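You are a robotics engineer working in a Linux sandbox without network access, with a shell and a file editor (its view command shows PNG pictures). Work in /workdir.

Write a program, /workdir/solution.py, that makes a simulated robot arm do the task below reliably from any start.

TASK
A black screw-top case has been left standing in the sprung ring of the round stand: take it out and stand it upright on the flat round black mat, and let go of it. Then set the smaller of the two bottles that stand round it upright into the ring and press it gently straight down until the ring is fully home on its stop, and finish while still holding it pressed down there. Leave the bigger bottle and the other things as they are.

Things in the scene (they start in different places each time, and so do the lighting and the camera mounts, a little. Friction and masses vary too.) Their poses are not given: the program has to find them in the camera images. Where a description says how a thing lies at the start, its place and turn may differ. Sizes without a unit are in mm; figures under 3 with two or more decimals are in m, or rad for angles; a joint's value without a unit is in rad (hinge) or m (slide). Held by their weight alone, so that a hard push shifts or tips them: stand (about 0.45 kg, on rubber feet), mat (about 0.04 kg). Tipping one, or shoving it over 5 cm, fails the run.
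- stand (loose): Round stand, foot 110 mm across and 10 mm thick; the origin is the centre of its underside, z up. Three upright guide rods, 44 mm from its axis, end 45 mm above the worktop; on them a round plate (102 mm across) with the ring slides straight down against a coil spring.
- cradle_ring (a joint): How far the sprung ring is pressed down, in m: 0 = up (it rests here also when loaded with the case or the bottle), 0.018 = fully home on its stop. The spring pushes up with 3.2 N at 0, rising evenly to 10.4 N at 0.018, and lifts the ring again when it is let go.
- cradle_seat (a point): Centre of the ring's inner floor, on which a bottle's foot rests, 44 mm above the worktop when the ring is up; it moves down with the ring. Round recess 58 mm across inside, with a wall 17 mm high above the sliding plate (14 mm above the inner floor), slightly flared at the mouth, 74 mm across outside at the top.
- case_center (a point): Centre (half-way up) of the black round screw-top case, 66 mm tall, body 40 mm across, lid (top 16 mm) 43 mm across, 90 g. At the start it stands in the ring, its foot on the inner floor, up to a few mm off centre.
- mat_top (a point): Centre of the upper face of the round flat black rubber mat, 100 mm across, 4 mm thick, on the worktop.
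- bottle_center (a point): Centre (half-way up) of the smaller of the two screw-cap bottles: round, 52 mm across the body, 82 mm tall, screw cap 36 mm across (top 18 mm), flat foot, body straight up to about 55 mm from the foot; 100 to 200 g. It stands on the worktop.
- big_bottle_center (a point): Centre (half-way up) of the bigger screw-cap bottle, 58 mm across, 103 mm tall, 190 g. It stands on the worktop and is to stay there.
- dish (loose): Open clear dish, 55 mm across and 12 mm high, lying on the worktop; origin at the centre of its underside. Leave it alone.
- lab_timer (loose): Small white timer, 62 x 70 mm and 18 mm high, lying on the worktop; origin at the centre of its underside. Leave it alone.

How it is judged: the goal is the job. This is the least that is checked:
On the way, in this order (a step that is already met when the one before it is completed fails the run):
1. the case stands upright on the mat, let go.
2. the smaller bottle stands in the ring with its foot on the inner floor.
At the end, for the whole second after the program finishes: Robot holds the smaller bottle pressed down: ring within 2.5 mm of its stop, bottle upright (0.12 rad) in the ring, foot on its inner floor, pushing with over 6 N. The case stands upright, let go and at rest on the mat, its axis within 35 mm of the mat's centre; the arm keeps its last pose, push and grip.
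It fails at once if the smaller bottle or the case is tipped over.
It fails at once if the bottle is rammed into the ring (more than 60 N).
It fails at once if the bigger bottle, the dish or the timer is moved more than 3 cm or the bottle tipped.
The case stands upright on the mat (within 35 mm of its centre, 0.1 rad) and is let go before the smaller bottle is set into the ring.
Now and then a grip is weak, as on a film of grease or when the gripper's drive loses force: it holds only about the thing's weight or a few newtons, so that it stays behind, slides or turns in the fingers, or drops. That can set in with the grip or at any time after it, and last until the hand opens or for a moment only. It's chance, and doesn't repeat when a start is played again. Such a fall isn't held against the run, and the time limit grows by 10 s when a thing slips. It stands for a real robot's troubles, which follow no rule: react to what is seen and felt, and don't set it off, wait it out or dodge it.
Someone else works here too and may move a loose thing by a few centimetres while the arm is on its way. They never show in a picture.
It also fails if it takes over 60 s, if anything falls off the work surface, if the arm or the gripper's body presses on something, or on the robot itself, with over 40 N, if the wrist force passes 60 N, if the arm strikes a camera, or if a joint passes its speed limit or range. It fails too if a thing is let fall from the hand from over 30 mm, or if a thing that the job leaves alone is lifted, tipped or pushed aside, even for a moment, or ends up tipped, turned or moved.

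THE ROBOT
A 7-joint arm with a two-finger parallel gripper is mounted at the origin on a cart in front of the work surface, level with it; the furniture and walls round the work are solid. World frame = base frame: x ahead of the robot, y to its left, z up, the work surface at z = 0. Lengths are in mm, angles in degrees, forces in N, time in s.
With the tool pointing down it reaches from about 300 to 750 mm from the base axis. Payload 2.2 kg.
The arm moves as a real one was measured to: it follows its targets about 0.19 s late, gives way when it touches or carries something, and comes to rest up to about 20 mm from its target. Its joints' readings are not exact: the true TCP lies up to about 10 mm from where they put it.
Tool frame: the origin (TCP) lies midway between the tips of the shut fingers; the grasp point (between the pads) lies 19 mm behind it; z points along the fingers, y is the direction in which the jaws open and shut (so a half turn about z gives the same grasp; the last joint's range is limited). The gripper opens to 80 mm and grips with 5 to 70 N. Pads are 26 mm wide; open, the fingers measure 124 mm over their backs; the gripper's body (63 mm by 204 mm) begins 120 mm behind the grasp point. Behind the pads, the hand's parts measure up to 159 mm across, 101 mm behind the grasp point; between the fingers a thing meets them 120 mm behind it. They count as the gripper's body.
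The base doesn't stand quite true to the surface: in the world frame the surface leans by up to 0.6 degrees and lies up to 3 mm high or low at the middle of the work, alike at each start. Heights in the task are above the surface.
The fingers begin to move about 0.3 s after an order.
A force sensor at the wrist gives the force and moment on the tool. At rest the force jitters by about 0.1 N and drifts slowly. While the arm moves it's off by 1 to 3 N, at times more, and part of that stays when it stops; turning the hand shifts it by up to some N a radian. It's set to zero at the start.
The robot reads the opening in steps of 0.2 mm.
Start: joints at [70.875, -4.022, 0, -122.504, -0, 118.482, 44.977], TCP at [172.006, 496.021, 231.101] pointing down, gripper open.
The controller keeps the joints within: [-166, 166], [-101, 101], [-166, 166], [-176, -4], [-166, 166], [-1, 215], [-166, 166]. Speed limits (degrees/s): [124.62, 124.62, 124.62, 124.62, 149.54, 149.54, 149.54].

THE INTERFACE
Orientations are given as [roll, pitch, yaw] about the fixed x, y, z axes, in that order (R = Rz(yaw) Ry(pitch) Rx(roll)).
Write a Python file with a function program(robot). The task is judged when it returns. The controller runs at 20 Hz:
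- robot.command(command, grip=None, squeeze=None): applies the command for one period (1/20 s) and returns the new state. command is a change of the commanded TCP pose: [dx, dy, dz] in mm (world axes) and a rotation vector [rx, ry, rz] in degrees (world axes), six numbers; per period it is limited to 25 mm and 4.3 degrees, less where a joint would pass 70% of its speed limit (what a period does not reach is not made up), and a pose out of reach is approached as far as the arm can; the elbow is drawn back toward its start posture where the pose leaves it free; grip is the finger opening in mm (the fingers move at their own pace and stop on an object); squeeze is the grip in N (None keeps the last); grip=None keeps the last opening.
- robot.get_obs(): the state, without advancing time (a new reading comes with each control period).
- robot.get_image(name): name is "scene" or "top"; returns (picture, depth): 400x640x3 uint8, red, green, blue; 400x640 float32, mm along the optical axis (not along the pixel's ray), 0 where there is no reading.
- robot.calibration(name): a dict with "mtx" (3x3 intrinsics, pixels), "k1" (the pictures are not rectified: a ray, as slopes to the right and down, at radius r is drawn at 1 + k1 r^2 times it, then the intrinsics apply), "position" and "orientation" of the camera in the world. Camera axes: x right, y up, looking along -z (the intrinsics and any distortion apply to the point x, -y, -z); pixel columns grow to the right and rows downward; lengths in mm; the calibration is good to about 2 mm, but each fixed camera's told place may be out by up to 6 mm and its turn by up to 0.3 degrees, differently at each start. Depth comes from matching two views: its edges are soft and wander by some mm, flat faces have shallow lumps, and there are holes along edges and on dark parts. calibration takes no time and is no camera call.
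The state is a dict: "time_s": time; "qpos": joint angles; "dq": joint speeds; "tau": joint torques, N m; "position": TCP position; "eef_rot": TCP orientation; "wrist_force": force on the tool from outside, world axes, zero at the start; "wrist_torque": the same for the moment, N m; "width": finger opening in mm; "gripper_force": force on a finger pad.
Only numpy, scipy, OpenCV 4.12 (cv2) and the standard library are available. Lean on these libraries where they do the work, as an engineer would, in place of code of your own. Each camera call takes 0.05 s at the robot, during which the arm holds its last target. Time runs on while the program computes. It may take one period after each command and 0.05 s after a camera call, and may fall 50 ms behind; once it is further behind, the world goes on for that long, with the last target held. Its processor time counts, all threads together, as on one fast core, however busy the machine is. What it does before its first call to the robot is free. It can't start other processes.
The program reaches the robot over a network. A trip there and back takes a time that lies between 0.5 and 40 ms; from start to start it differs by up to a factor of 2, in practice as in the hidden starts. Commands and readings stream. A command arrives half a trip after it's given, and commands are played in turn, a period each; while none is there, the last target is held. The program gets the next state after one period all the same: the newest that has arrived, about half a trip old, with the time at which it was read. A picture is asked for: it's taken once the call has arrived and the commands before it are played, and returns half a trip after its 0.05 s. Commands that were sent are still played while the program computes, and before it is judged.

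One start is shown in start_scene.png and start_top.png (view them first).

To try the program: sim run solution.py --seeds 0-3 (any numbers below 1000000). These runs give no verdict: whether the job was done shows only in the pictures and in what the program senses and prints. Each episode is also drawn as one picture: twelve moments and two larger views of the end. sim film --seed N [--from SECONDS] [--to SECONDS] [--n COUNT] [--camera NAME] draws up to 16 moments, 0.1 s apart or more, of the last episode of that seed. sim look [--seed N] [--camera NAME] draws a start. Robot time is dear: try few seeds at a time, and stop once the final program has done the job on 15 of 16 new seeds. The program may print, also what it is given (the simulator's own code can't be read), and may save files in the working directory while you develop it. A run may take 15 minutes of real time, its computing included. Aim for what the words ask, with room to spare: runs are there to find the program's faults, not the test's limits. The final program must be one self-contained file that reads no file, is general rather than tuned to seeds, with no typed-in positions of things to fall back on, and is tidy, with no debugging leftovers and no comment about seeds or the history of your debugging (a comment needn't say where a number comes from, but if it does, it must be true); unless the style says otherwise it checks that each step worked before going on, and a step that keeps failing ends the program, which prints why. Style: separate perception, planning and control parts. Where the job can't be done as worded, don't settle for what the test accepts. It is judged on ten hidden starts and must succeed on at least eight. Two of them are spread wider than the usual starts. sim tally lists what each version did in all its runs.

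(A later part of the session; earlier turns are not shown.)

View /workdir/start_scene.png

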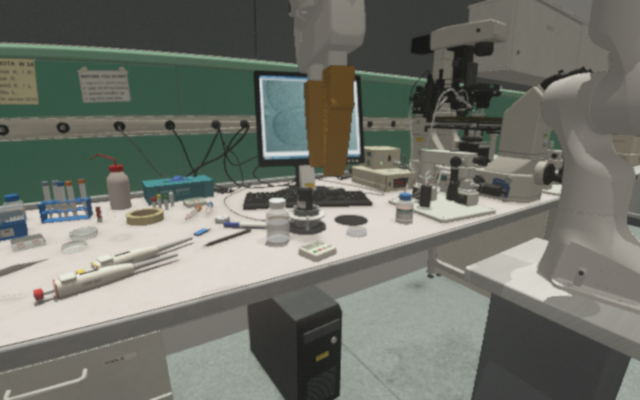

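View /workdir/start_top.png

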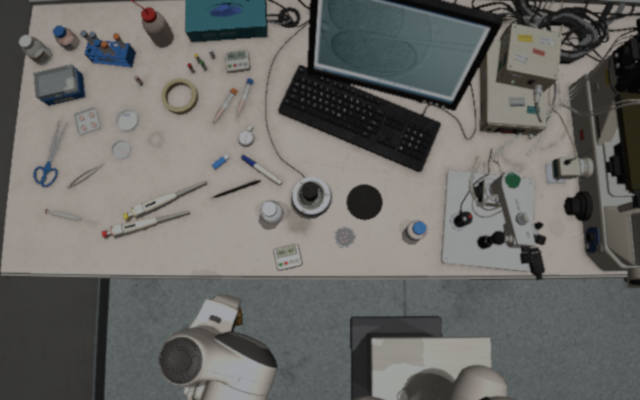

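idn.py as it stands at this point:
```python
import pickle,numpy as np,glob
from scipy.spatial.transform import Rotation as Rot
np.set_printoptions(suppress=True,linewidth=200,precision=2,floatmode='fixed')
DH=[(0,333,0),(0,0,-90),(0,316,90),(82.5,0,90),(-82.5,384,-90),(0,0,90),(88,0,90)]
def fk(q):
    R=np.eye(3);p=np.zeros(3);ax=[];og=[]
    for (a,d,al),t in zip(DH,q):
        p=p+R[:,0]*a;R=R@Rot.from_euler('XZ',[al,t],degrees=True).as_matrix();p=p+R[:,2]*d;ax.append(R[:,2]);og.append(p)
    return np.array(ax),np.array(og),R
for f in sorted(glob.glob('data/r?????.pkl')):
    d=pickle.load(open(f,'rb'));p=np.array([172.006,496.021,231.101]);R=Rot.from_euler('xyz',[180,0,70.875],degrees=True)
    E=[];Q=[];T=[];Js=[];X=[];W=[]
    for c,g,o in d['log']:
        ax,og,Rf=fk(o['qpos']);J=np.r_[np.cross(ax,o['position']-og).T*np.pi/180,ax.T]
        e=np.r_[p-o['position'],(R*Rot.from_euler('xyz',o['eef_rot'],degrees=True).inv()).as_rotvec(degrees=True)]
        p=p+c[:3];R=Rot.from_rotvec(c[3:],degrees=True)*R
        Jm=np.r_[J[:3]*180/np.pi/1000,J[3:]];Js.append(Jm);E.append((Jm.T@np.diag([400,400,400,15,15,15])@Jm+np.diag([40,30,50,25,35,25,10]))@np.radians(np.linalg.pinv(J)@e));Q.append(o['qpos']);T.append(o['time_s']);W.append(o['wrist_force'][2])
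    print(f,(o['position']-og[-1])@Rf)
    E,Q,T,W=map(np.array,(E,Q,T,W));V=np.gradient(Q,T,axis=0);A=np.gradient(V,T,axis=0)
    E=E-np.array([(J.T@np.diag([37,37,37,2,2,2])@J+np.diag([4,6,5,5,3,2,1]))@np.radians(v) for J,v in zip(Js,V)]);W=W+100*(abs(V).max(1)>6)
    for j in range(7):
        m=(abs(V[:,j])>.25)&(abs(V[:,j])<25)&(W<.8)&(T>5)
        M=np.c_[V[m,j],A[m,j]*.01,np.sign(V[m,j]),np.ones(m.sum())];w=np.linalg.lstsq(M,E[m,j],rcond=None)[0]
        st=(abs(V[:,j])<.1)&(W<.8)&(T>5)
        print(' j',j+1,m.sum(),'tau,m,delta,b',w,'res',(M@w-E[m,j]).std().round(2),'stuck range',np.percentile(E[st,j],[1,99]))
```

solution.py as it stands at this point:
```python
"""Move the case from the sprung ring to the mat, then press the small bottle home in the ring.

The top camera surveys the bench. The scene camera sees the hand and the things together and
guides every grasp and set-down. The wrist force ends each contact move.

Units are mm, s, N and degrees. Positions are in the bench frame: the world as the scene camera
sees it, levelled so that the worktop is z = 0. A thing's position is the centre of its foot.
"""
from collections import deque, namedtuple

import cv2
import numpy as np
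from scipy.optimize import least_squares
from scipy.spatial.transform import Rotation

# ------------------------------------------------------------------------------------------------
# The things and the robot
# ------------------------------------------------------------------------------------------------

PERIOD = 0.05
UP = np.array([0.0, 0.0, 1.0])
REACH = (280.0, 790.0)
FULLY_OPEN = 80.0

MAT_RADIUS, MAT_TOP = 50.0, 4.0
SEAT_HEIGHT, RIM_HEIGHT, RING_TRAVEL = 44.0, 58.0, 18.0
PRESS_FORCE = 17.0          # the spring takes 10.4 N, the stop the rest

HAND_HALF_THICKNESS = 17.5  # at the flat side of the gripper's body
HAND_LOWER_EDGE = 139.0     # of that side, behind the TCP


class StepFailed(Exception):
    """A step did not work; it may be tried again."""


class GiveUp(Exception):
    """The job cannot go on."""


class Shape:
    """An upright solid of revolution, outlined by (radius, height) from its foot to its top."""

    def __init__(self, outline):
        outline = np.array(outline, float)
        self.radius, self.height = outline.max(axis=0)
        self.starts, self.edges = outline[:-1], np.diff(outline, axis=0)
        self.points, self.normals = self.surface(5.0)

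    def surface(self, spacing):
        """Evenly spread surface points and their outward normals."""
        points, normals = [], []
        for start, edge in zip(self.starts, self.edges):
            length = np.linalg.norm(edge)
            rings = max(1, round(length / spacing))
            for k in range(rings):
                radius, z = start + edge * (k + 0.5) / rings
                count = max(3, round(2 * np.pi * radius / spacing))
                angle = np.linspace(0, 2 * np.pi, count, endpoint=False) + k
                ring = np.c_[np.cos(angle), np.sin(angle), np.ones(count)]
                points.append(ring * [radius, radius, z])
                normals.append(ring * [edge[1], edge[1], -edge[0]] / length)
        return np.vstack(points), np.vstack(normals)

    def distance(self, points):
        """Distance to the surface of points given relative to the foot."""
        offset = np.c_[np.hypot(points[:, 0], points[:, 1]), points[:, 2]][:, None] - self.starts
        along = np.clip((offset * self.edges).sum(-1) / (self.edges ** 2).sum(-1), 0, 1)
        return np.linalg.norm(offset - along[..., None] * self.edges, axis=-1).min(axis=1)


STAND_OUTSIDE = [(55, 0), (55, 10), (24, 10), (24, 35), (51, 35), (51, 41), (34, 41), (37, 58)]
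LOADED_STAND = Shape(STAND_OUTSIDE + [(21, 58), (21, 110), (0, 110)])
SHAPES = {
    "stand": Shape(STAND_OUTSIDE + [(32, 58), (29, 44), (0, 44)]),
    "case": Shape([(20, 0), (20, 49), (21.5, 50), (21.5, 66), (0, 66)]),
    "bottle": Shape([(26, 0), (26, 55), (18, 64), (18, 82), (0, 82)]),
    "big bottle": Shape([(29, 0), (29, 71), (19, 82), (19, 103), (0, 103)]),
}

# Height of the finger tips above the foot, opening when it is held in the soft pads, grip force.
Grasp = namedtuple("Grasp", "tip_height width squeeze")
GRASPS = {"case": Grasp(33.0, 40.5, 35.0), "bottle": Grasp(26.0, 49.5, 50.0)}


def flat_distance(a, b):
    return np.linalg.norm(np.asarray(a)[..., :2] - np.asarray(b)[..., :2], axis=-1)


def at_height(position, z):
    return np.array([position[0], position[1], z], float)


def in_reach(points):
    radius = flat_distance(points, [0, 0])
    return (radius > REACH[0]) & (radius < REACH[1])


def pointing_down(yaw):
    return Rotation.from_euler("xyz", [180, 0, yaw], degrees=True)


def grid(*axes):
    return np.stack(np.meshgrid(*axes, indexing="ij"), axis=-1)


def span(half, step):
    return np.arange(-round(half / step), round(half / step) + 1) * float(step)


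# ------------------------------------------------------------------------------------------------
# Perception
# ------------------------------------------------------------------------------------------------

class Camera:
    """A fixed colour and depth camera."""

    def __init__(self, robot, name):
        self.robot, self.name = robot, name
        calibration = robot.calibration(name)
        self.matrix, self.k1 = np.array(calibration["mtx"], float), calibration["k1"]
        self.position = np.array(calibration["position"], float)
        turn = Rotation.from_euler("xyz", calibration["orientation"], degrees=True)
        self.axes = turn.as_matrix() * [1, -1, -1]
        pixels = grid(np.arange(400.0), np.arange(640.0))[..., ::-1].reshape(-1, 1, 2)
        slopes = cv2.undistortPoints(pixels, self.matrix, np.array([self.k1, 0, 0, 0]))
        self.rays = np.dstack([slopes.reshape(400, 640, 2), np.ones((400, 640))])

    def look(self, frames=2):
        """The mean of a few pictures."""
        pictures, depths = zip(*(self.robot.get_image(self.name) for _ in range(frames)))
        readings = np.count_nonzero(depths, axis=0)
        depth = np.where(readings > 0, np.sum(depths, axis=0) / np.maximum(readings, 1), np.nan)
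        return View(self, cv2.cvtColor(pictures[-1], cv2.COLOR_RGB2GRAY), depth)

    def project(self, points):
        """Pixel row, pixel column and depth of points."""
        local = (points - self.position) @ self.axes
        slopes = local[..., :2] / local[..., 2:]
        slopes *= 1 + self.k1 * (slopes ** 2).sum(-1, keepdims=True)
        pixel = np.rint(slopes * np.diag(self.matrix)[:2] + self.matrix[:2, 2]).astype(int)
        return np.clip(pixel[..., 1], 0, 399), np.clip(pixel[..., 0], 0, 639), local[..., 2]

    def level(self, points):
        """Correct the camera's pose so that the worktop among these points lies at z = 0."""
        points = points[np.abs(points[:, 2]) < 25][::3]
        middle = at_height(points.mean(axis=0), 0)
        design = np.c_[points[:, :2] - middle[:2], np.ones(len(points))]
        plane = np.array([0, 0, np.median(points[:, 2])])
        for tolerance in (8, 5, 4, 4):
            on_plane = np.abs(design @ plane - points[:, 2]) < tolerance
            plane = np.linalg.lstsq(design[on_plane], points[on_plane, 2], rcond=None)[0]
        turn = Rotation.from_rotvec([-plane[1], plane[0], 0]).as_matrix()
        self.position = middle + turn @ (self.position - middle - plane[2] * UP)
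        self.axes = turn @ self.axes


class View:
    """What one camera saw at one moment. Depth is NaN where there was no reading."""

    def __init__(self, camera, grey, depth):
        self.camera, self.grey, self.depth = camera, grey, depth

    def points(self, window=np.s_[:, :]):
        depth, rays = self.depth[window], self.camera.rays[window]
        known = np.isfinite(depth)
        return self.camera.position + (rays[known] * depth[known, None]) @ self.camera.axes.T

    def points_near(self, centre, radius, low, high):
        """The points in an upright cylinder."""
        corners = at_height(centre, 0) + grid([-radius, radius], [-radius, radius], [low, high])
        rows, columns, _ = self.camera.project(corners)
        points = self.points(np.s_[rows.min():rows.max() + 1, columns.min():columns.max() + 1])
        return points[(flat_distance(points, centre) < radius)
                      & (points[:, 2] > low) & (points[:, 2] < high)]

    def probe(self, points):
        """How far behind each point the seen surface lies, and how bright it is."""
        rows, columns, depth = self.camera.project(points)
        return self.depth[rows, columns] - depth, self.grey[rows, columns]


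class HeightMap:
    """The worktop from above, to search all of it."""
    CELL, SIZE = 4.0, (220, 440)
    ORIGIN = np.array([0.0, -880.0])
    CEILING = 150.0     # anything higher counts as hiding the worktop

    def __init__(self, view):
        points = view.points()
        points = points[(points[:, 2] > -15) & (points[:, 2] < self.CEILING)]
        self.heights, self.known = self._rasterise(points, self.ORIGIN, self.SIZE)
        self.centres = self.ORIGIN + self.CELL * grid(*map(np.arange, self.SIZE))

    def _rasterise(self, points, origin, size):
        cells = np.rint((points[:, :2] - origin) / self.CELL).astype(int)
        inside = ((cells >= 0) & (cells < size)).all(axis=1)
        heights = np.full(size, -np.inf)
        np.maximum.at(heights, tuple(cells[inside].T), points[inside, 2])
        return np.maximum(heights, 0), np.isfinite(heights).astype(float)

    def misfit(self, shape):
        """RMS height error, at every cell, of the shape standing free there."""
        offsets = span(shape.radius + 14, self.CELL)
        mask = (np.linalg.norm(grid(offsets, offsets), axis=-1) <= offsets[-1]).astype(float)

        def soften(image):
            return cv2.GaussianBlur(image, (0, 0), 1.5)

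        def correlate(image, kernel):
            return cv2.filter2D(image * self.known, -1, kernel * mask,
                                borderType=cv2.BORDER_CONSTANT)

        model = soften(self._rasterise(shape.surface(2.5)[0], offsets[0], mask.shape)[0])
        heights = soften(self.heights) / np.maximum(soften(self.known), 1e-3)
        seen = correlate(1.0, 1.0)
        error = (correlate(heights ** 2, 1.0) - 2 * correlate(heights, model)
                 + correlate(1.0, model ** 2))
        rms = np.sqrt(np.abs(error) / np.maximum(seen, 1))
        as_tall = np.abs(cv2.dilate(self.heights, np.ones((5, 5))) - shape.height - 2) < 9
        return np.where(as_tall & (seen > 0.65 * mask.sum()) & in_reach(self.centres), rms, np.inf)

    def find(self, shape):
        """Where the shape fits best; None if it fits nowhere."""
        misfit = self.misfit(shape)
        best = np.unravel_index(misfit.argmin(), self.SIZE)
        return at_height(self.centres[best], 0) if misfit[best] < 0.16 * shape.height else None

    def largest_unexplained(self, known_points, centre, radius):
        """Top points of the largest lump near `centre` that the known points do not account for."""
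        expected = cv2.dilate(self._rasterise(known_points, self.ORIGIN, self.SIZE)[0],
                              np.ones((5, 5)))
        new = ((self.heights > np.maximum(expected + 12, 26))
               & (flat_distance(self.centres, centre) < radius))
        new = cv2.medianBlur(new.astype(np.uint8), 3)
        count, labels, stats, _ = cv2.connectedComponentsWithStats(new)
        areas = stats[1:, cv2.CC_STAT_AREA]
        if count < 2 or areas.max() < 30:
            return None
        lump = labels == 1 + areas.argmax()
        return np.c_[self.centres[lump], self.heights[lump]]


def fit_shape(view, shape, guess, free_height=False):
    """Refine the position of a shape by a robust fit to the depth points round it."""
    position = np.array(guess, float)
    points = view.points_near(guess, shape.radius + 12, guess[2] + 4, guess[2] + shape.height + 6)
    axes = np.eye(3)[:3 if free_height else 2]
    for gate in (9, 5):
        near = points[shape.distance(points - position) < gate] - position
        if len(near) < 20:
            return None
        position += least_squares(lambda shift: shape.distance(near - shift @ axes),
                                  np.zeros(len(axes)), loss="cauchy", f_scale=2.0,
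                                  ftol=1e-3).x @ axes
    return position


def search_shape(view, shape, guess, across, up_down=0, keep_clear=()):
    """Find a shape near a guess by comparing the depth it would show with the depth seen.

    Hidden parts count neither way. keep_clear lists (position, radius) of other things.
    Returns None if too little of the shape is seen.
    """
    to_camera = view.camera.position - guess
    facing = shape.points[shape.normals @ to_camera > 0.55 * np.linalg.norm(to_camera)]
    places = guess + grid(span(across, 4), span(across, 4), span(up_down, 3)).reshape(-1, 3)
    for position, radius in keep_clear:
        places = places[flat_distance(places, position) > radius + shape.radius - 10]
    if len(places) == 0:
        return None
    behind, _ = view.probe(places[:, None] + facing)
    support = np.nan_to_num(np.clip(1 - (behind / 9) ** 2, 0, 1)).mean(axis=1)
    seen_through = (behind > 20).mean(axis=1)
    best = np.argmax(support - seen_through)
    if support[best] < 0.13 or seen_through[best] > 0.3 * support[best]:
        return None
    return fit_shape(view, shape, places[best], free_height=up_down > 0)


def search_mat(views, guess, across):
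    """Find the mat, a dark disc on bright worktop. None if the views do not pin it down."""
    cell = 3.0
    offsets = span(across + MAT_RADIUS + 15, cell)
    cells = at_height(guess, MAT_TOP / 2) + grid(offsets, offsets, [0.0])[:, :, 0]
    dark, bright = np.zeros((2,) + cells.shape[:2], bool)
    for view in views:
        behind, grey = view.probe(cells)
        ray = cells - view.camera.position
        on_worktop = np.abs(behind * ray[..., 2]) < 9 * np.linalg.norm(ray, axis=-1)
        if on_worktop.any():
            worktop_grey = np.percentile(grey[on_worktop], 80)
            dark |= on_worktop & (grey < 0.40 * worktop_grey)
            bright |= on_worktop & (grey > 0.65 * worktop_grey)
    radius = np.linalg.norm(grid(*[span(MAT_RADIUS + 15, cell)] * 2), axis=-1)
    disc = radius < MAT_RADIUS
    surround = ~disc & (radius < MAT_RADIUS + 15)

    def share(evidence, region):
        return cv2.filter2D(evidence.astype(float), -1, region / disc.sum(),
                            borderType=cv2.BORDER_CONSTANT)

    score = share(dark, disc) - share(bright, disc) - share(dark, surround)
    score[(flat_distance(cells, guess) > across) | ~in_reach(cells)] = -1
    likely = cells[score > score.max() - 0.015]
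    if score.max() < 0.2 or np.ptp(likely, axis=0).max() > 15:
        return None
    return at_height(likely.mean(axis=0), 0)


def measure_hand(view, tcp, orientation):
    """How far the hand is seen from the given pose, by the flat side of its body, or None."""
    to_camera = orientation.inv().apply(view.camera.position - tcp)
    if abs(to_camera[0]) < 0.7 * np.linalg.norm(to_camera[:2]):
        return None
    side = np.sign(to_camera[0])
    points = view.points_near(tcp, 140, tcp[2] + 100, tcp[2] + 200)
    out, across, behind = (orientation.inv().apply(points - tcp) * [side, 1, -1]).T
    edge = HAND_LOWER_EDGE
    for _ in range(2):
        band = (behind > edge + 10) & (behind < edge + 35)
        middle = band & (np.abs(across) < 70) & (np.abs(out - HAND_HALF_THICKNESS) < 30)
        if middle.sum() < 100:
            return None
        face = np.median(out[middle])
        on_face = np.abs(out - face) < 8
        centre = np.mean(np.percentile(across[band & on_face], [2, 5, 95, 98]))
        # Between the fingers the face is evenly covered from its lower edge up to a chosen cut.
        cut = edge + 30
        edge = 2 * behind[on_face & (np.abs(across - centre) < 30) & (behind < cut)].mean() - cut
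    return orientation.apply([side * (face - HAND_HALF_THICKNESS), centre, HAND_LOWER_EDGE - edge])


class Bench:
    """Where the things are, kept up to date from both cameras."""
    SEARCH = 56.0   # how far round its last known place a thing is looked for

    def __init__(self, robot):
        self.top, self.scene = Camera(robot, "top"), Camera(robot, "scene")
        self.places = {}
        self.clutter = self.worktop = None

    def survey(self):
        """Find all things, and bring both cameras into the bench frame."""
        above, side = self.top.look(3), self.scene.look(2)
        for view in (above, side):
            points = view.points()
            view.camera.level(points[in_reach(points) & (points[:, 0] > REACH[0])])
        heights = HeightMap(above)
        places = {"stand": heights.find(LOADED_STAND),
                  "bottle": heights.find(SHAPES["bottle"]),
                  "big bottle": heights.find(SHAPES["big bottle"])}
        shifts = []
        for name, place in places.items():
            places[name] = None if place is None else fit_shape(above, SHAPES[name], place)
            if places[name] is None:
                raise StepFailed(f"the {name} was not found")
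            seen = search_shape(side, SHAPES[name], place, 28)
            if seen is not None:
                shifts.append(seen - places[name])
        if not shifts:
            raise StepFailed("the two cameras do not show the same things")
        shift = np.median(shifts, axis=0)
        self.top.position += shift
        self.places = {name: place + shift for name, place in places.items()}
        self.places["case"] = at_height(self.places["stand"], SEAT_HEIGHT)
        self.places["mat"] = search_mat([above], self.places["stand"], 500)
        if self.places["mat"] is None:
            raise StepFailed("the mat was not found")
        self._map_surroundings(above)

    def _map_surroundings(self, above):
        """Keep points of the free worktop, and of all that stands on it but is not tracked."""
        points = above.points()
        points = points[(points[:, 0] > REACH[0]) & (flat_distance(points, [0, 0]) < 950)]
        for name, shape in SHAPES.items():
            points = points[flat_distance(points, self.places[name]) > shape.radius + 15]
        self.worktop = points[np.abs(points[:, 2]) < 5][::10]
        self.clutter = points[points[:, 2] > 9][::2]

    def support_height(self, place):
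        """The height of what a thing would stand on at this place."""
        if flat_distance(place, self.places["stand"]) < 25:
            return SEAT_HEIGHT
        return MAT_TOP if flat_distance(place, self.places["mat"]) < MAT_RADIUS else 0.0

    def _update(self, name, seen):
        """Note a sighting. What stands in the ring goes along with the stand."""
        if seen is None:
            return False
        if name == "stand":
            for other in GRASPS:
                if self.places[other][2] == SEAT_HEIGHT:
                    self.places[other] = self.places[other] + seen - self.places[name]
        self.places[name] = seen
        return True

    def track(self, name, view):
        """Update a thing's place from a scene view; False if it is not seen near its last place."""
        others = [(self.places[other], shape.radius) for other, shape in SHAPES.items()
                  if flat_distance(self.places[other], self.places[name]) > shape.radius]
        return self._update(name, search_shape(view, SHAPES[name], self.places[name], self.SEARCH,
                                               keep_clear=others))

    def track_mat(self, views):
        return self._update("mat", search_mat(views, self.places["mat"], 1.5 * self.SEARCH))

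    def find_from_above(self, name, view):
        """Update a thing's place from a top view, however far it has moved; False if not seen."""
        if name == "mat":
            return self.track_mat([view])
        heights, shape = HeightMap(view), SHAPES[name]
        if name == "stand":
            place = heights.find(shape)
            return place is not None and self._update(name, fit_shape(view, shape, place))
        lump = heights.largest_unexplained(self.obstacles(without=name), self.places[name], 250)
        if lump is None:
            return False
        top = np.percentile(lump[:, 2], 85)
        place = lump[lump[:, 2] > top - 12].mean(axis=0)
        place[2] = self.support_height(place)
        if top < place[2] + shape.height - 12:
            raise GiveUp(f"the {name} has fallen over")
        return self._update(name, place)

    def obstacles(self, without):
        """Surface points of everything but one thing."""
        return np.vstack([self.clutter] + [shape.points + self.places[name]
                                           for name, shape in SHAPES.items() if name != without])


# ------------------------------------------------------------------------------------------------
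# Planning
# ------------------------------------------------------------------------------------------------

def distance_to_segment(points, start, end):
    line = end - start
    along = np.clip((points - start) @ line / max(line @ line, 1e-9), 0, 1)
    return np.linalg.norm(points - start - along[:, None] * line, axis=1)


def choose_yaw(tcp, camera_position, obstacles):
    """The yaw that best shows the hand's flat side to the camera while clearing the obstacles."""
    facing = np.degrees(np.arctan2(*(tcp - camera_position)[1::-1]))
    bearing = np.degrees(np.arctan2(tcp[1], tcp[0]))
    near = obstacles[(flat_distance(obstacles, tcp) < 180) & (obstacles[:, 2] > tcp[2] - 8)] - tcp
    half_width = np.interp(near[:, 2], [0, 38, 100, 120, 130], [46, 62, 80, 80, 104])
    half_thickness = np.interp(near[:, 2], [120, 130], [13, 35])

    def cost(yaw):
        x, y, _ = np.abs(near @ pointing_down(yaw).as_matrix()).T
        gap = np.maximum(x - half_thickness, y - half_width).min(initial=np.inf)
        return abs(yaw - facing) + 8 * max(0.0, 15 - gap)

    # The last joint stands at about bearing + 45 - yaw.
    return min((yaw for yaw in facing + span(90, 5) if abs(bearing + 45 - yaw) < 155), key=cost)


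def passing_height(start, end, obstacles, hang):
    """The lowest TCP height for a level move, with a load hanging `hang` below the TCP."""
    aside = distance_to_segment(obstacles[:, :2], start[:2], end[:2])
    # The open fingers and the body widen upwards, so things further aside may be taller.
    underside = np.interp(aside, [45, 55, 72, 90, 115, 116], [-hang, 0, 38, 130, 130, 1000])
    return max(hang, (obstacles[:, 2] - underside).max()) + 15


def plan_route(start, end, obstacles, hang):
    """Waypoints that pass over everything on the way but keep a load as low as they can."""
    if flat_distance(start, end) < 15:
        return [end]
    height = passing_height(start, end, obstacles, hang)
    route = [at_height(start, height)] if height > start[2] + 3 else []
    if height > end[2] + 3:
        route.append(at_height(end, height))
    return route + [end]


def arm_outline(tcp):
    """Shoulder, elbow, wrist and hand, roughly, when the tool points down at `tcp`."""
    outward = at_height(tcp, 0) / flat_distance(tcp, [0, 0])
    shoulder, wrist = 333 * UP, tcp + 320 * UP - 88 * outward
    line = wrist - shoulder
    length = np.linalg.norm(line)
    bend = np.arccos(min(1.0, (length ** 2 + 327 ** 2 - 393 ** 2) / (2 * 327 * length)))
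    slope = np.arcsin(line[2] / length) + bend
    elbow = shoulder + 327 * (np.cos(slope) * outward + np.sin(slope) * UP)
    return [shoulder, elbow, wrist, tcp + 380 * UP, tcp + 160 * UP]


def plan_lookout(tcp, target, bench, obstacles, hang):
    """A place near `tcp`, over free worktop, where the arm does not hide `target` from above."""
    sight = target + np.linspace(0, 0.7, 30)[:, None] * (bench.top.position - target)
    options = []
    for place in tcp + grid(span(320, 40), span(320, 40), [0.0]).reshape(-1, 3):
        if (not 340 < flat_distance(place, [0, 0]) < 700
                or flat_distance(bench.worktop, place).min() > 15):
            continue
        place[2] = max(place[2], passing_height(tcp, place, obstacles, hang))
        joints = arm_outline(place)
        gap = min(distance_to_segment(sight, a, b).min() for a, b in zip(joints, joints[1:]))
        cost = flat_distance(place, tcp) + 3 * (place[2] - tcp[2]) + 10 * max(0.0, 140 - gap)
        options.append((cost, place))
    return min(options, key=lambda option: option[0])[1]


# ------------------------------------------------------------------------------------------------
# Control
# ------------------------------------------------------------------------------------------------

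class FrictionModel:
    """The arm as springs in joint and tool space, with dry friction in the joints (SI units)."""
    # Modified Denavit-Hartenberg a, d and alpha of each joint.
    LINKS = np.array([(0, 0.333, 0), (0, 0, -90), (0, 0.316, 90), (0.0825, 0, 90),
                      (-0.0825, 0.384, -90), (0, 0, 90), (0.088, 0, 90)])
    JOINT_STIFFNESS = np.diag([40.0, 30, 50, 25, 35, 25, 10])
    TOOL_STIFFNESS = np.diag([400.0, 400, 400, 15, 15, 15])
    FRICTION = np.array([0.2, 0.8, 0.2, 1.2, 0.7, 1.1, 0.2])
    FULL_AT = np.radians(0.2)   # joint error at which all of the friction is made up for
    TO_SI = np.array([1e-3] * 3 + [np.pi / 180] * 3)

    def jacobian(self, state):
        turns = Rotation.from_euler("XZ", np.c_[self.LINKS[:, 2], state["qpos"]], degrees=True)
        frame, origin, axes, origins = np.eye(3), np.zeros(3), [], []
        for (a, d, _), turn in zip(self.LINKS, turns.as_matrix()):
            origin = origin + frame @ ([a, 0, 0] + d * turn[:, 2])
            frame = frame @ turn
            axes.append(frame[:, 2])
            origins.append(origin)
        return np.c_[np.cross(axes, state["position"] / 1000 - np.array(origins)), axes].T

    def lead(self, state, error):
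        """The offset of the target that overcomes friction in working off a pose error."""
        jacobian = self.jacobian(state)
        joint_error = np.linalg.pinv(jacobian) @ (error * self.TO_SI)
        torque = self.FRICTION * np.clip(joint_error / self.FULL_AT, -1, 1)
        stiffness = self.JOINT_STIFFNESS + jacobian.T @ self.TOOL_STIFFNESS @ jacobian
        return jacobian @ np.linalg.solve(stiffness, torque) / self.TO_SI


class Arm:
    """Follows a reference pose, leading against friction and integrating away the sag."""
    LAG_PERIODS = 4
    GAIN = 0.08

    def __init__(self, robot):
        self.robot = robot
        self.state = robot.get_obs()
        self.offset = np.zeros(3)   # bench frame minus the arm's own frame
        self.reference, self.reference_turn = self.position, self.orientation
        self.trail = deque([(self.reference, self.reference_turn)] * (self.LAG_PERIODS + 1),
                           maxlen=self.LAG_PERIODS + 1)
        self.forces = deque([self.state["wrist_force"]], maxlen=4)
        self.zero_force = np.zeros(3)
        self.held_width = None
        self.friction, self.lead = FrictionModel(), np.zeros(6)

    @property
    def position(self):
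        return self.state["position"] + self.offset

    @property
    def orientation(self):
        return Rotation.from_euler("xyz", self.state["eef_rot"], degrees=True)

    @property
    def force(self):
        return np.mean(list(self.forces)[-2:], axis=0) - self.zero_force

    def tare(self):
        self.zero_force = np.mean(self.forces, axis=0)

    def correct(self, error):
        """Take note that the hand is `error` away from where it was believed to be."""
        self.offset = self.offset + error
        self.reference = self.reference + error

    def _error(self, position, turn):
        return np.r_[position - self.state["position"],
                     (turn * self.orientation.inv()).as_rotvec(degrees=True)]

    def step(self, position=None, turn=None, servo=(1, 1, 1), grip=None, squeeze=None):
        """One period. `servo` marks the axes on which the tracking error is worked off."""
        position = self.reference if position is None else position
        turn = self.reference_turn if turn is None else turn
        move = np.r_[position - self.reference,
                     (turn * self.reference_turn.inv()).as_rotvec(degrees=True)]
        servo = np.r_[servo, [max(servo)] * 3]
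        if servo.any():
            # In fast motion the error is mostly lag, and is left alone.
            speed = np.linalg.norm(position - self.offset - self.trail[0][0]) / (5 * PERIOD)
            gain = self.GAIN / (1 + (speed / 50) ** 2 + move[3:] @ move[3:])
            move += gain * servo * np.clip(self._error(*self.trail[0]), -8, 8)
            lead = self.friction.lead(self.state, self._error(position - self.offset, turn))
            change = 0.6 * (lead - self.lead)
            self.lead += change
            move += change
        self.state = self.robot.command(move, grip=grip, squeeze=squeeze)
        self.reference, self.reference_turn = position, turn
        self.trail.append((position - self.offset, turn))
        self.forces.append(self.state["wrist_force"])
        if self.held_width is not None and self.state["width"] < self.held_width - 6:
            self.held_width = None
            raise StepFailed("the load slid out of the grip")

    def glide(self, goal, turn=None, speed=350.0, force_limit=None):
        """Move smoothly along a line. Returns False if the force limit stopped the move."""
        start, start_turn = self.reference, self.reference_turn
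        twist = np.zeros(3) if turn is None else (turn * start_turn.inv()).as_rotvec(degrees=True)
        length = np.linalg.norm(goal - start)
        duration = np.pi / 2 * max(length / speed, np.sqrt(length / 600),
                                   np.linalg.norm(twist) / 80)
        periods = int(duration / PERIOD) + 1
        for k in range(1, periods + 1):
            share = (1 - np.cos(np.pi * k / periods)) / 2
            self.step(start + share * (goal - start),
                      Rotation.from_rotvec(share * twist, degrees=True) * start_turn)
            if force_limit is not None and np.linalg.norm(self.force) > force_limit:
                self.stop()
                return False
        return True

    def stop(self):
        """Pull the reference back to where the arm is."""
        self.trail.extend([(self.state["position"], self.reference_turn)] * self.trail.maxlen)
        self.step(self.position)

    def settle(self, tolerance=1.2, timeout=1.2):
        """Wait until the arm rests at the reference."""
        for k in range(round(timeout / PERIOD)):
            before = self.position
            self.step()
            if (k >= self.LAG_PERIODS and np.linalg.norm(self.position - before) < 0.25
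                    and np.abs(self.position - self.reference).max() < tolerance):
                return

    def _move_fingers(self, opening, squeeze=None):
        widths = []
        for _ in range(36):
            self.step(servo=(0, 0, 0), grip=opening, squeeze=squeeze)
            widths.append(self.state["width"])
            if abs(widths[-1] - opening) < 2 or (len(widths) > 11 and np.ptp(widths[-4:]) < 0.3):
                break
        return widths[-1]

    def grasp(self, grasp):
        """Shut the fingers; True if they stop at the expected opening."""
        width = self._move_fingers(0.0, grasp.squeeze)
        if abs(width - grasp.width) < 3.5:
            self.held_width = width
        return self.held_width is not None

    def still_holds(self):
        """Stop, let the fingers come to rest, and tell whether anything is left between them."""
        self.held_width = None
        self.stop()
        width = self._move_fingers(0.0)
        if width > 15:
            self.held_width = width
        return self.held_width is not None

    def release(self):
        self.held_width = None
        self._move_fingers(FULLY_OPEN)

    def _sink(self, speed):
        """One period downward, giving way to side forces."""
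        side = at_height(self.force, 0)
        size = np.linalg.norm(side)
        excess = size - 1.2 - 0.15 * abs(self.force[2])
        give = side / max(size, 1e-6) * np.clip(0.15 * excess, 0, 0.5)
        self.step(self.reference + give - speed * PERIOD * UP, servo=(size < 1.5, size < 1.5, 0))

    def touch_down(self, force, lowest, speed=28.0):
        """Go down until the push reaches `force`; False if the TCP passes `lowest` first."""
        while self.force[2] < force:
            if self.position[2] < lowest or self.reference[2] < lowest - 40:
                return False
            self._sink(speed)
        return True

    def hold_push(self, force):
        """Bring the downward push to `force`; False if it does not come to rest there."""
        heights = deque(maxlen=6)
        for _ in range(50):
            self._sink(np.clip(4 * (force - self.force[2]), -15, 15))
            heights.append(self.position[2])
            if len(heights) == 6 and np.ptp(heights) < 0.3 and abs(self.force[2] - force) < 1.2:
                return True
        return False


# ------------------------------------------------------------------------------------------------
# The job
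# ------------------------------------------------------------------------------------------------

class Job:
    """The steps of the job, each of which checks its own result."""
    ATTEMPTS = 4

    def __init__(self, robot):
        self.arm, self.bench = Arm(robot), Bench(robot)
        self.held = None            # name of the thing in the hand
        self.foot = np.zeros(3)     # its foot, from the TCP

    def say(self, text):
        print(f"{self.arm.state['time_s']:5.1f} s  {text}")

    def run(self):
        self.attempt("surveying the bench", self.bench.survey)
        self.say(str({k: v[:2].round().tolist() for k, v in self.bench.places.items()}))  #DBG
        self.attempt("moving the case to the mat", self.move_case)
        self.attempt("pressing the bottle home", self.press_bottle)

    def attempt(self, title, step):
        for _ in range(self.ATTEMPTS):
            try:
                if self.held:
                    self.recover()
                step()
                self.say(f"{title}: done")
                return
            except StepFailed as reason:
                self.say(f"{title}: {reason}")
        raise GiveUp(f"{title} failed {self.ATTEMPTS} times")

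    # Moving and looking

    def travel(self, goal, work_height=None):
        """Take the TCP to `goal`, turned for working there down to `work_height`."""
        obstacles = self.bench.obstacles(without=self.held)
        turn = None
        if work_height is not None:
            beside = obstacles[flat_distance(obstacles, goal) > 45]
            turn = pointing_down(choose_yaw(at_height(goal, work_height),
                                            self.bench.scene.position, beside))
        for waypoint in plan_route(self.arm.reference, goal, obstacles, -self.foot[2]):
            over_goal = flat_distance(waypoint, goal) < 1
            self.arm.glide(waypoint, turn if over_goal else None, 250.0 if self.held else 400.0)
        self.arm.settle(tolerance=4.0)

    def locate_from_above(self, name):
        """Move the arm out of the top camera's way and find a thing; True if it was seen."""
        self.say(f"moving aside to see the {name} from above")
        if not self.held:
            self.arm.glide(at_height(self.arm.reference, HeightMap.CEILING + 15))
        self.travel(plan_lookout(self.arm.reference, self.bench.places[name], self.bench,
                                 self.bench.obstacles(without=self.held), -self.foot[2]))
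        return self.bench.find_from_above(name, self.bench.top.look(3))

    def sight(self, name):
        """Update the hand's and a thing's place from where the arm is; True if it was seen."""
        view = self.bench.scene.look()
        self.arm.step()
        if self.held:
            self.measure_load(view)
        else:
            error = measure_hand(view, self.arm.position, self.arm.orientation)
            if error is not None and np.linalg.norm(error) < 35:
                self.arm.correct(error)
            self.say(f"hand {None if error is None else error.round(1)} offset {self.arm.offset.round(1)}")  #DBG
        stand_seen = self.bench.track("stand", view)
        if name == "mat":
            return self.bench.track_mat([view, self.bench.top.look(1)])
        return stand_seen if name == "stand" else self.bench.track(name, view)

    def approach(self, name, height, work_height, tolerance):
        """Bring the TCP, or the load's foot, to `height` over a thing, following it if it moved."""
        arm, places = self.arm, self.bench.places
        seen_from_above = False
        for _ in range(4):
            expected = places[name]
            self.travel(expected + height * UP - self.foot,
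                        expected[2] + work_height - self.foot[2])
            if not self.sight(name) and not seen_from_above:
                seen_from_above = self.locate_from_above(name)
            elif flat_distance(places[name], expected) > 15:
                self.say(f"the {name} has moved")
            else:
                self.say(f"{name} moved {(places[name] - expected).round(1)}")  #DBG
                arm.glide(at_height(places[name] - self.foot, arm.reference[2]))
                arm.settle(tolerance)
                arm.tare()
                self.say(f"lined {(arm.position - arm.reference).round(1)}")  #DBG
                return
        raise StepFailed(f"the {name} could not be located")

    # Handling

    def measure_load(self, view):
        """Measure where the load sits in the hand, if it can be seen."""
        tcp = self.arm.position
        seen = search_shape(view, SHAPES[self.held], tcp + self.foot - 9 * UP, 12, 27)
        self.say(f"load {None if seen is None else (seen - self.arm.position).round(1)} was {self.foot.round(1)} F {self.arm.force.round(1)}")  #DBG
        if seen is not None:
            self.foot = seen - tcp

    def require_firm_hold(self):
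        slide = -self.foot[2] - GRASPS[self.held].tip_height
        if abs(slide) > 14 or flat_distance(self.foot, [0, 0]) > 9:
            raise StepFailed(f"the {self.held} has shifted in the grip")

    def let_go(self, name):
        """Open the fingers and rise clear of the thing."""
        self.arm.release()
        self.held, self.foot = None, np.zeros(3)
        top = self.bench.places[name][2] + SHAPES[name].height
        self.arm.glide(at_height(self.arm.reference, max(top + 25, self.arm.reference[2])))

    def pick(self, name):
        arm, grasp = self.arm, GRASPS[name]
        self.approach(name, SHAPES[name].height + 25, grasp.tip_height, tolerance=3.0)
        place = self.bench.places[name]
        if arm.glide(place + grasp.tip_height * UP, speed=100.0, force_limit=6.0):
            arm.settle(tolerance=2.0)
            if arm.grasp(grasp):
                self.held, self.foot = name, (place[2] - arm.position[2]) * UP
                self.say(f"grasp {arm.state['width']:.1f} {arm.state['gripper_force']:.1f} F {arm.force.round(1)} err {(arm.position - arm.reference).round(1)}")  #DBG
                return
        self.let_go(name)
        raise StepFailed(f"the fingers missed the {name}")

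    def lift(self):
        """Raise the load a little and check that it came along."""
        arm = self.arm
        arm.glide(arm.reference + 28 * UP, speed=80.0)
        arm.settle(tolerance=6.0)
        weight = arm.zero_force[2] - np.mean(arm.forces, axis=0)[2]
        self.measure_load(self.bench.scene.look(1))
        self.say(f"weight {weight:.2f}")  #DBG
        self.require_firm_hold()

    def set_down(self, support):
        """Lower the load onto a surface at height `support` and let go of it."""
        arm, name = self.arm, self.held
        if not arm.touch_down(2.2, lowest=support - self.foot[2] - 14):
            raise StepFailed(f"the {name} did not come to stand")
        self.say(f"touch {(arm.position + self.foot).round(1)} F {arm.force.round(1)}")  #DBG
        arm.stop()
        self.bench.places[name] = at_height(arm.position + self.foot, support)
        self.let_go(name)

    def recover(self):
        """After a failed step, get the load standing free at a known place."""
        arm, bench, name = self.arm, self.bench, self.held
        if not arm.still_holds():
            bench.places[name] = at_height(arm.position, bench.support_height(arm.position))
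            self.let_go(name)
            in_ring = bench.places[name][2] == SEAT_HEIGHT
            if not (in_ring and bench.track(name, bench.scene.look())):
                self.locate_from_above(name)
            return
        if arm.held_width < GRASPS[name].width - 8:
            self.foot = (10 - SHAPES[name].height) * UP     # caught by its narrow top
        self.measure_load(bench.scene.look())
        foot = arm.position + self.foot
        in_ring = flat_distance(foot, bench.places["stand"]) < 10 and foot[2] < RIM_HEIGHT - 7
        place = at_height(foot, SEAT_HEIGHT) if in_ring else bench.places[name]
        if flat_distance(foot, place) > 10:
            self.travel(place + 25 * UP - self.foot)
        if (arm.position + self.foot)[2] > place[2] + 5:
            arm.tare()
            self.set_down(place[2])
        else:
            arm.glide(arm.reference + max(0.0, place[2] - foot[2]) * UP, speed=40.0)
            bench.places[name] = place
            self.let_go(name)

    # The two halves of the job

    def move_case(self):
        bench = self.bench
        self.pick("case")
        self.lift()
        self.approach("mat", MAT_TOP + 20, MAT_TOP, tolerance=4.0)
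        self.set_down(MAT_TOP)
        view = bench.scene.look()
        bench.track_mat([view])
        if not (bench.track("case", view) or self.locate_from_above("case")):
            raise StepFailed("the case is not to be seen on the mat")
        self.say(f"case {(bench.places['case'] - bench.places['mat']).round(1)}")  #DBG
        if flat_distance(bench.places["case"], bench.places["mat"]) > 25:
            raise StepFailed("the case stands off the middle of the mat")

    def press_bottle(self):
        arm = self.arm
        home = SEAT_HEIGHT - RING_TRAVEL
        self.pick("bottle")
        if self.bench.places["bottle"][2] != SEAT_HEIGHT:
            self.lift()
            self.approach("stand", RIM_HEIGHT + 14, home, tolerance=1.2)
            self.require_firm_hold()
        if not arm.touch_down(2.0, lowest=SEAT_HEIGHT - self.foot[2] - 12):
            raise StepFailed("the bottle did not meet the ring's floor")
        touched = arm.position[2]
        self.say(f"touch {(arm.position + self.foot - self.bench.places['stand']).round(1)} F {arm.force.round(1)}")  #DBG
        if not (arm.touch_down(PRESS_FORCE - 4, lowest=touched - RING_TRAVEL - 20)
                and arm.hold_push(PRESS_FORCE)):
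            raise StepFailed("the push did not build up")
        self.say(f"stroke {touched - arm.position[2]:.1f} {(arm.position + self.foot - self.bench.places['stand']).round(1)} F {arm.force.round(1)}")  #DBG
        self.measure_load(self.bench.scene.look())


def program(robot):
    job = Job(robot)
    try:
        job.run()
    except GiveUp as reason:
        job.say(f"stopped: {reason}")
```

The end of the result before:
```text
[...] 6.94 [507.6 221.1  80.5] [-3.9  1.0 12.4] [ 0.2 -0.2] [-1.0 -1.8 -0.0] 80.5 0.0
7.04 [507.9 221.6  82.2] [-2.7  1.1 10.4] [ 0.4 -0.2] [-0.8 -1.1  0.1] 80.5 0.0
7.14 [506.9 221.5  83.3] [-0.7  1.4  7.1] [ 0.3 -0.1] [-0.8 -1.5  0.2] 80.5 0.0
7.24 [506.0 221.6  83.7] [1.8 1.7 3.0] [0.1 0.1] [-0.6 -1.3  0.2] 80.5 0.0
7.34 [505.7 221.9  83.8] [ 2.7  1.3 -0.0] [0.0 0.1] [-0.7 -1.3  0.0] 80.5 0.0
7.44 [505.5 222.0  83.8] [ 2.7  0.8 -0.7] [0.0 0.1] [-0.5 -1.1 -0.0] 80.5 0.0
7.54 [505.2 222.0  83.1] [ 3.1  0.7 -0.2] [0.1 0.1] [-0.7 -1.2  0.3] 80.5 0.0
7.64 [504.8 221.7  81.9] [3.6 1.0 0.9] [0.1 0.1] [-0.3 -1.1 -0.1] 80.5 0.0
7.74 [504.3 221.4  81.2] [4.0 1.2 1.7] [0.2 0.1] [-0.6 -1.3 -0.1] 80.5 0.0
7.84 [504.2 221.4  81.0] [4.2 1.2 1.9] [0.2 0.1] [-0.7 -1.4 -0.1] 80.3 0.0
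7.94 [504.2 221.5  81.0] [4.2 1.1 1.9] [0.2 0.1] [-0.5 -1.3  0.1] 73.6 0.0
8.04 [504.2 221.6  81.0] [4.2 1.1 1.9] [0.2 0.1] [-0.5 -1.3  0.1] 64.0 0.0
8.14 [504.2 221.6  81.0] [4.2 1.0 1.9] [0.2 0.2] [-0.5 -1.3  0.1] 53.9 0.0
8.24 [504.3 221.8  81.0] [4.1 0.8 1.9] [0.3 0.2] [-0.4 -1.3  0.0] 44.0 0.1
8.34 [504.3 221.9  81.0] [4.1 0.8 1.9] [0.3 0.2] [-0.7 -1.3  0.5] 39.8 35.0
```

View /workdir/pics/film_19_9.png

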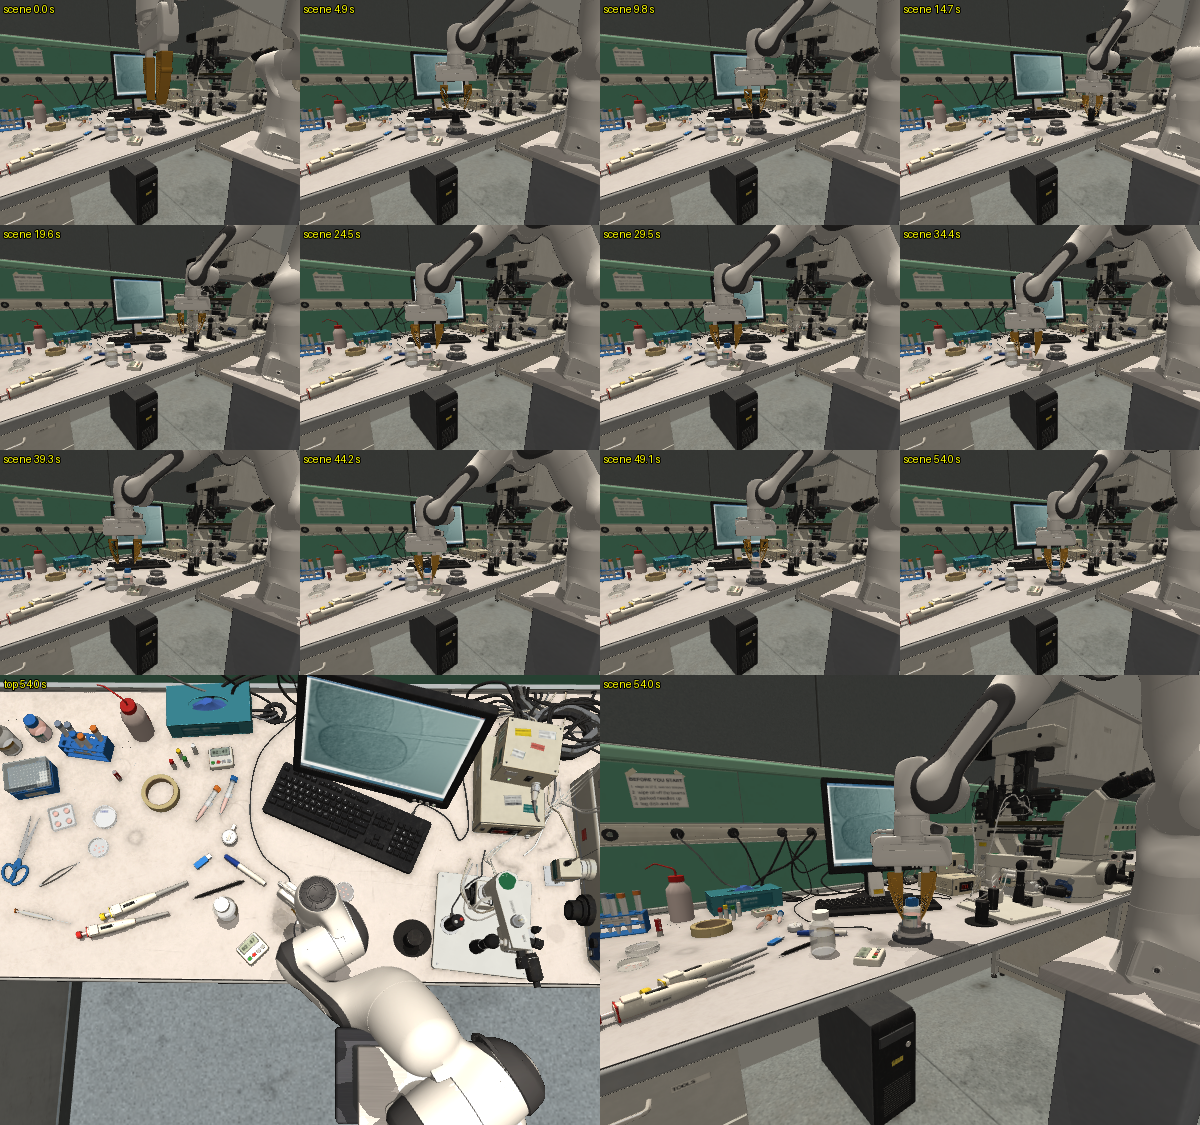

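```bash
cd /workdir; cat > ed.py <<'E'
s=open('solution.py').read()
def rep(a,b):
    global s
    assert s.count(a)==1,(s.count(a),a)
    s=s.replace(a,b)
def between(a,b,new):
    global s
    i=s.index(a);j=s.index(b,i);s=s[:i]+new+s[j:]
def save(): open('solution.py','w').write(s)
E
python3 - <<'E'
from ed import *
rep("[0.2, 0.8, 0.2, 1.2, 0.7, 1.1, 0.2])","[0.1, 0.35, 0.1, 0.65, 0.45, 0.7, 0.15])   # about half: more would ring")
rep("np.radians(0.2)   # joint error at which all of the friction is made up for","np.radians(0.3)   # joint error at which the lead is full")
rep("def search_shape(",'''def measure_lean(view, shape, position):
    """How far, in degrees, a shape found at `position` leans from the vertical."""
    middle = shape.height / 2 * UP
    points = view.points_near(position, shape.radius + 12, position[2] + 18,
                              position[2] + shape.height + 6) - position
    points = points[shape.distance(points) < 8] - middle

    def distances(pose):
        return shape.distance(Rotation.from_rotvec([*pose[3:], 0], degrees=True)
                              .apply(points - pose[:3]) + middle)

    pose = least_squares(distances, np.zeros(5), loss="cauchy", f_scale=2.0, ftol=1e-3).x
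    return np.linalg.norm(pose[3:])


def search_shape(''')
rep("    return max(hang, (obst","    return max(hang + DISH_HEIGHT, (obst")
rep("PRESS_FORCE =","DISH_HEIGHT = 12.0          # the clear dish hardly shows in depth, so it may be anywhere\nPRESS_FORCE =")
rep("size - 1.2 - 0.15 * abs(self.force[2])","size - 1.2")
rep("    def still_holds(self):",'''    def squeezes(self, grasp):
        """Whether the pads press about as hard as they were told to."""
        return self.state["gripper_force"] > 0.7 * grasp.squeeze

    def still_holds(self):''')
rep("def touch_down(self, force, lowest, speed=28.0):","def touch_down(self, force, lowest, speed):")
rep("    def hold_push(self",'''    def ease_off(self):
        """Rise until the hand no longer pushes down."""
        for _ in range(40):
            if self.force[2] < 1.5:
                break
            self._sink(-np.clip(8 * self.force[2], 15, 50))
        self.stop()

    def hold_push(self''')
rep('''        view = self.bench.scene.look()
        self.arm.step()
        if self.held:
            self.measure_load(view)
        else:
            error = measure_hand(view, self.arm.position, self.arm.orientation)
''','''        view, tcp = self.look()
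        if self.held:
            self.measure_load(view, tcp)
        else:
            error = measure_hand(view, tcp, self.arm.orientation)
''')
rep("    def sight(self",'''    def look(self):
        """A scene view, and where the TCP was when it was taken."""
        before = self.arm.position
        view = self.bench.scene.look()
        self.arm.step(servo=(0, 0, 0))
        return view, (before + self.arm.position) / 2

    def sight(self''')
rep('''        for waypoint in plan_route(self.arm.reference, goal, obstacles, -self.foot[2]):
            over_goal = flat_distance(waypoint, goal) < 1
            self.arm.glide(waypoint, turn if over_goal else None, 250.0 if self.held else 400.0)
''','''        self.arm.tare()
        for waypoint in plan_route(self.arm.reference, goal, obstacles, -self.foot[2]):
            over_goal = flat_distance(waypoint, goal) < 1
            if not self.arm.glide(waypoint, turn if over_goal else None,
                                  speed=250.0 if self.held else 400.0, force_limit=15.0):
                self.arm.glide(self.arm.reference + 30 * UP)
                raise StepFailed("the hand ran into something")
''')
between("    def measure_load","    def let_go",'''    def measure_load(self, view, tcp):
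        """Update where the load sits in the hand. Returns where it was seen, or None."""
        seen = search_shape(view, SHAPES[self.held], tcp + self.foot - 9 * UP, 12, 27)
        self.say(f"load {None if seen is None else (seen - tcp).round(1)} was {self.foot.round(1)} lean {0 if seen is None else measure_lean(view, SHAPES[self.held], seen):.1f}")  #DBG
        if seen is not None:
            # Unless the load has clearly slid, its height is known better from where it stood.
            slid = abs(seen[2] - tcp[2] - self.foot[2]) > 8
            self.foot = seen - tcp if slid else at_height(seen - tcp, self.foot[2])
        return seen

''')
between("    def pick(self","def program",'''    def pick(self, name):
        arm, grasp = self.arm, GRASPS[name]
        self.approach(name, SHAPES[name].height + 25, grasp.tip_height, tolerance=4.0)
        place = self.bench.places[name]
        if arm.glide(place + grasp.tip_height * UP, speed=100.0, force_limit=6.0):
            arm.settle(tolerance=2.0)
            for _ in range(self.ATTEMPTS):
                if not arm.grasp(grasp):
                    break
                self.say(f"grasp {arm.state['width']:.1f} {arm.state['gripper_force']:.1f} F {arm.force.round(1)} err {(arm.position - arm.reference).round(1)}")  #DBG
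                if arm.squeezes(grasp):
                    self.held, self.foot = name, (place[2] - arm.position[2]) * UP
                    return
                self.say(f"the grip on the {name} is weak; gripping again")
                arm.release()
        self.let_go(name)
        raise StepFailed(f"the fingers got no hold of the {name}")

    def lift(self):
        """Raise the load a little and check that it came along."""
        arm, grasp = self.arm, GRASPS[self.held]
        arm.glide(arm.reference + 28 * UP, speed=80.0)
        arm.settle(tolerance=6.0)
        weight = -arm.steady_force[2]
        seen = self.measure_load(*self.look())
        self.say(f"weight {weight:.2f}")  #DBG
        if -self.foot[2] > grasp.tip_height + 12 or (seen is None and weight < 0.4):
            raise StepFailed(f"the {self.held} did not come up with the hand")
        if not arm.squeezes(grasp):
            raise StepFailed(f"the grip on the {self.held} has weakened")

    def set_down(self, support):
        """Lower the load onto a surface at height `support` and let go of it."""
        arm, name = self.arm, self.held
        if not arm.touch_down(1.8, lowest=support - self.foot[2] - 12, speed=18.0):
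            # A weak grip passes on no push: the load stands while the fingers slide down it.
            seen = self.measure_load(*self.look())
            if seen is not None and seen[2] > support + 6:
                raise StepFailed(f"the {name} did not come to stand")
        self.say(f"touch {(arm.position + self.foot).round(1)} F {arm.force.round(1)}")  #DBG
        arm.stop()
        self.bench.places[name] = at_height(arm.position + self.foot, support)
        self.let_go(name)

    def find_dropped(self):
        """Open the empty hand and look for where the load came down."""
        arm, bench, name = self.arm, self.bench, self.held
        bench.places[name] = at_height(arm.position, bench.support_height(arm.position))
        self.let_go(name)
        if bench.track(name, bench.scene.look()):
            bench.places[name][2] = bench.support_height(bench.places[name])
        else:
            self.locate_from_above(name)

    def recover(self):
        """After a failed step, get the load standing free at a known place."""
        arm, bench, name = self.arm, self.bench, self.held
        if not arm.still_holds():
            self.find_dropped()
            return
        if arm.held_width < GRASPS[name].width - 12:
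            self.foot = (10 - SHAPES[name].height) * UP     # caught by its narrow top
        self.measure_load(*self.look())
        foot, place = arm.position + self.foot, bench.places[name]
        if bench.support_height(foot) == SEAT_HEIGHT and foot[2] < (SEAT_HEIGHT + RIM_HEIGHT) / 2:
            place = at_height(foot, SEAT_HEIGHT)
        elif name == "case" and flat_distance(foot, bench.places["mat"]) < 25:
            place = at_height(foot, MAT_TOP)
        if flat_distance(foot, place) > 10:
            self.travel(place + 25 * UP - self.foot)
        if (arm.position + self.foot)[2] > place[2] + 5:
            arm.tare()
            self.set_down(place[2])
        else:
            bench.places[name] = place
            self.let_go(name)

    # The two halves of the job

    def move_case(self):
        bench = self.bench

        def off_centre():
            return flat_distance(bench.places["case"], bench.places["mat"]) > 25

        if off_centre():
            self.pick("case")
            self.lift()
            self.approach("mat", MAT_TOP + 18, MAT_TOP, tolerance=5.0)
            self.set_down(MAT_TOP)
        view = bench.scene.look()
        bench.track_mat([view])
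        if not (bench.track("case", view) or self.locate_from_above("case")):
            raise StepFailed("the case is not to be seen on the mat")
        self.say(f"case {(bench.places['case'] - bench.places['mat']).round(1)}")  #DBG
        if off_centre():
            raise StepFailed("the case stands off the middle of the mat")

    def seat_bottle(self):
        """Lower the held bottle until its foot meets the ring's floor rather than its rim."""
        arm = self.arm
        for nudge in ([0, 0, 0], [4, 0, 0], [-4, 0, 0], [0, 4, 0], [0, -4, 0]):
            self.approach("stand", RIM_HEIGHT + 16, HOME_HEIGHT, tolerance=1.5)
            arm.glide(arm.reference + nudge)
            if not arm.touch_down(2.0, lowest=SEAT_HEIGHT - self.foot[2] - 9, speed=28.0):
                raise StepFailed("the fingers slid down the bottle")
            self.say(f"touch {(arm.position + self.foot - self.bench.places['stand']).round(1)} F {arm.force.round(1)}")  #DBG
            if (arm.position + self.foot)[2] < SEAT_HEIGHT + 8:
                return
            self.say("the bottle caught on the ring's rim")
            arm.glide(arm.position + 16 * UP)
        raise StepFailed("the bottle would not go into the ring")

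    def press_bottle(self):
        arm = self.arm
        self.pick("bottle")
        if self.bench.places["bottle"][2] != SEAT_HEIGHT:
            self.lift()
            self.seat_bottle()
        top = arm.position[2]
        lowest = top - RING_TRAVEL - 6
        if not (arm.touch_down(PRESS_FORCE - 4, lowest, speed=28.0)
                and arm.hold_push(PRESS_FORCE) and arm.position[2] > lowest):
            raise StepFailed("the bottle slid in the grip under the push")
        self.check_pressed(stroke=top - arm.position[2])

    def check_pressed(self, stroke):
        """Confirm by feel and by sight that the bottle holds the ring on its stop."""
        arm = self.arm
        view, tcp = self.look()
        seen = self.measure_load(view, tcp)
        if seen is not None:
            self.say(f"seen {(seen - self.bench.places['stand']).round(1)} felt {(tcp + self.foot)[2]:.1f} F {arm.force.round(1)}")  #DBG
            if seen[2] > HOME_HEIGHT + 7:
                raise StepFailed("the bottle stands too high to be home")
            if measure_lean(view, SHAPES["bottle"], seen) > 6:
                raise StepFailed("the bottle leans")
        arm.step(servo=(0, 0, 0))
        if stroke < RING_TRAVEL - 5:
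            raise StepFailed("the ring did not go all the way down")
        if arm.force[2] < PRESS_FORCE - 3 or not arm.squeezes(GRASPS["bottle"]):
            raise StepFailed("the grip or the push has weakened")
        self.say(f"the ring went down {stroke:.1f} mm and is held with {arm.force[2]:.1f} N")


''')
rep("    def tare(self):",'''    @property
    def steady_force(self):
        return np.mean(self.forces, axis=0) - self.zero_force

    def tare(self):''')
rep('''        self.held_width = None
        self.stop()
''','''        self.held_width = None
        self.ease_off()
''')
rep("DISH_HEIGHT = ","HOME_HEIGHT = SEAT_HEIGHT - RING_TRAVEL\nDISH_HEIGHT = ")
save()
E
cat > t2.py <<'E'
import pickle,glob,numpy as np,solution as S
np.set_printoptions(suppress=True,linewidth=200,precision=1)
class F:
    def __init__(s,cal,im):s.cal=cal;s.im=im;s.i=0
    def calibration(s,n):return s.cal[n]
    def get_image(s,n):
        m,o,(a,b)=s.im[s.i];s.i+=1;assert m==n;return a,b.astype('f4')/10
for f in sorted(glob.glob('data/r?????.pkl')):
    im=pickle.load(open(f[:-4]+'_im.pkl','rb'));r=F(pickle.load(open(f,'rb'))['cal'],im);b=S.Bench(r);b.survey();print(f,end=' ')
    for k in (-4,-2):
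        r.i=len(im)+k;v=b.scene.look();p=S.search_shape(v,S.SHAPES['bottle'],S.at_height(b.places['stand'],70 if k==-4 else 26),12,15)
        print(p-b.places['stand'],S.measure_lean(v,S.SHAPES['bottle'],p).round(1),end=' ')
    print()
E
python3 t2.py
```

```text
data/r25724.pkl [ 0.1  2.4 68.3] 2.9 [ 2.   0.3 24.8] 2.6 
data/r25851.pkl [-3.   1.1 67.8] 1.7 [-0.4  1.2 24.5] 2.6 
data/r25965.pkl [ 1.5  5.8 73.5] 1.6 [ 0.1 -0.1 25.2] 0.3 
data/r26743.pkl [-0.   8.6 71. ] 3.9 [-2.6 -1.5 25.2] 2.0 
data/r26931.pkl [-0.5  2.8 71.7] 5.0 [-1.8 -0.1 23. ] 3.2 
data/r28300.pkl [-0.1  1.  71.7] 1.9 [-1.5 -0.5 23.1] 1.8 
data/r28323.pkl [ 4.6  4.9 67. ] 1.7 [-3.5 -1.7 21.5] 2.9 
data/r28431.pkl [-0.5 -3.1 76.7] 2.7 [-3.4 -1.  24.1] 3.5 
data/r28456.pkl [-0.4 -2.2 72.7] 4.6 [-4.1 -0.4 23.6] 2.3 
data/r28518.pkl [ 0.4  3.4 72.6] 1.5 [ 1.2  1.4 21.6] 2.2
```

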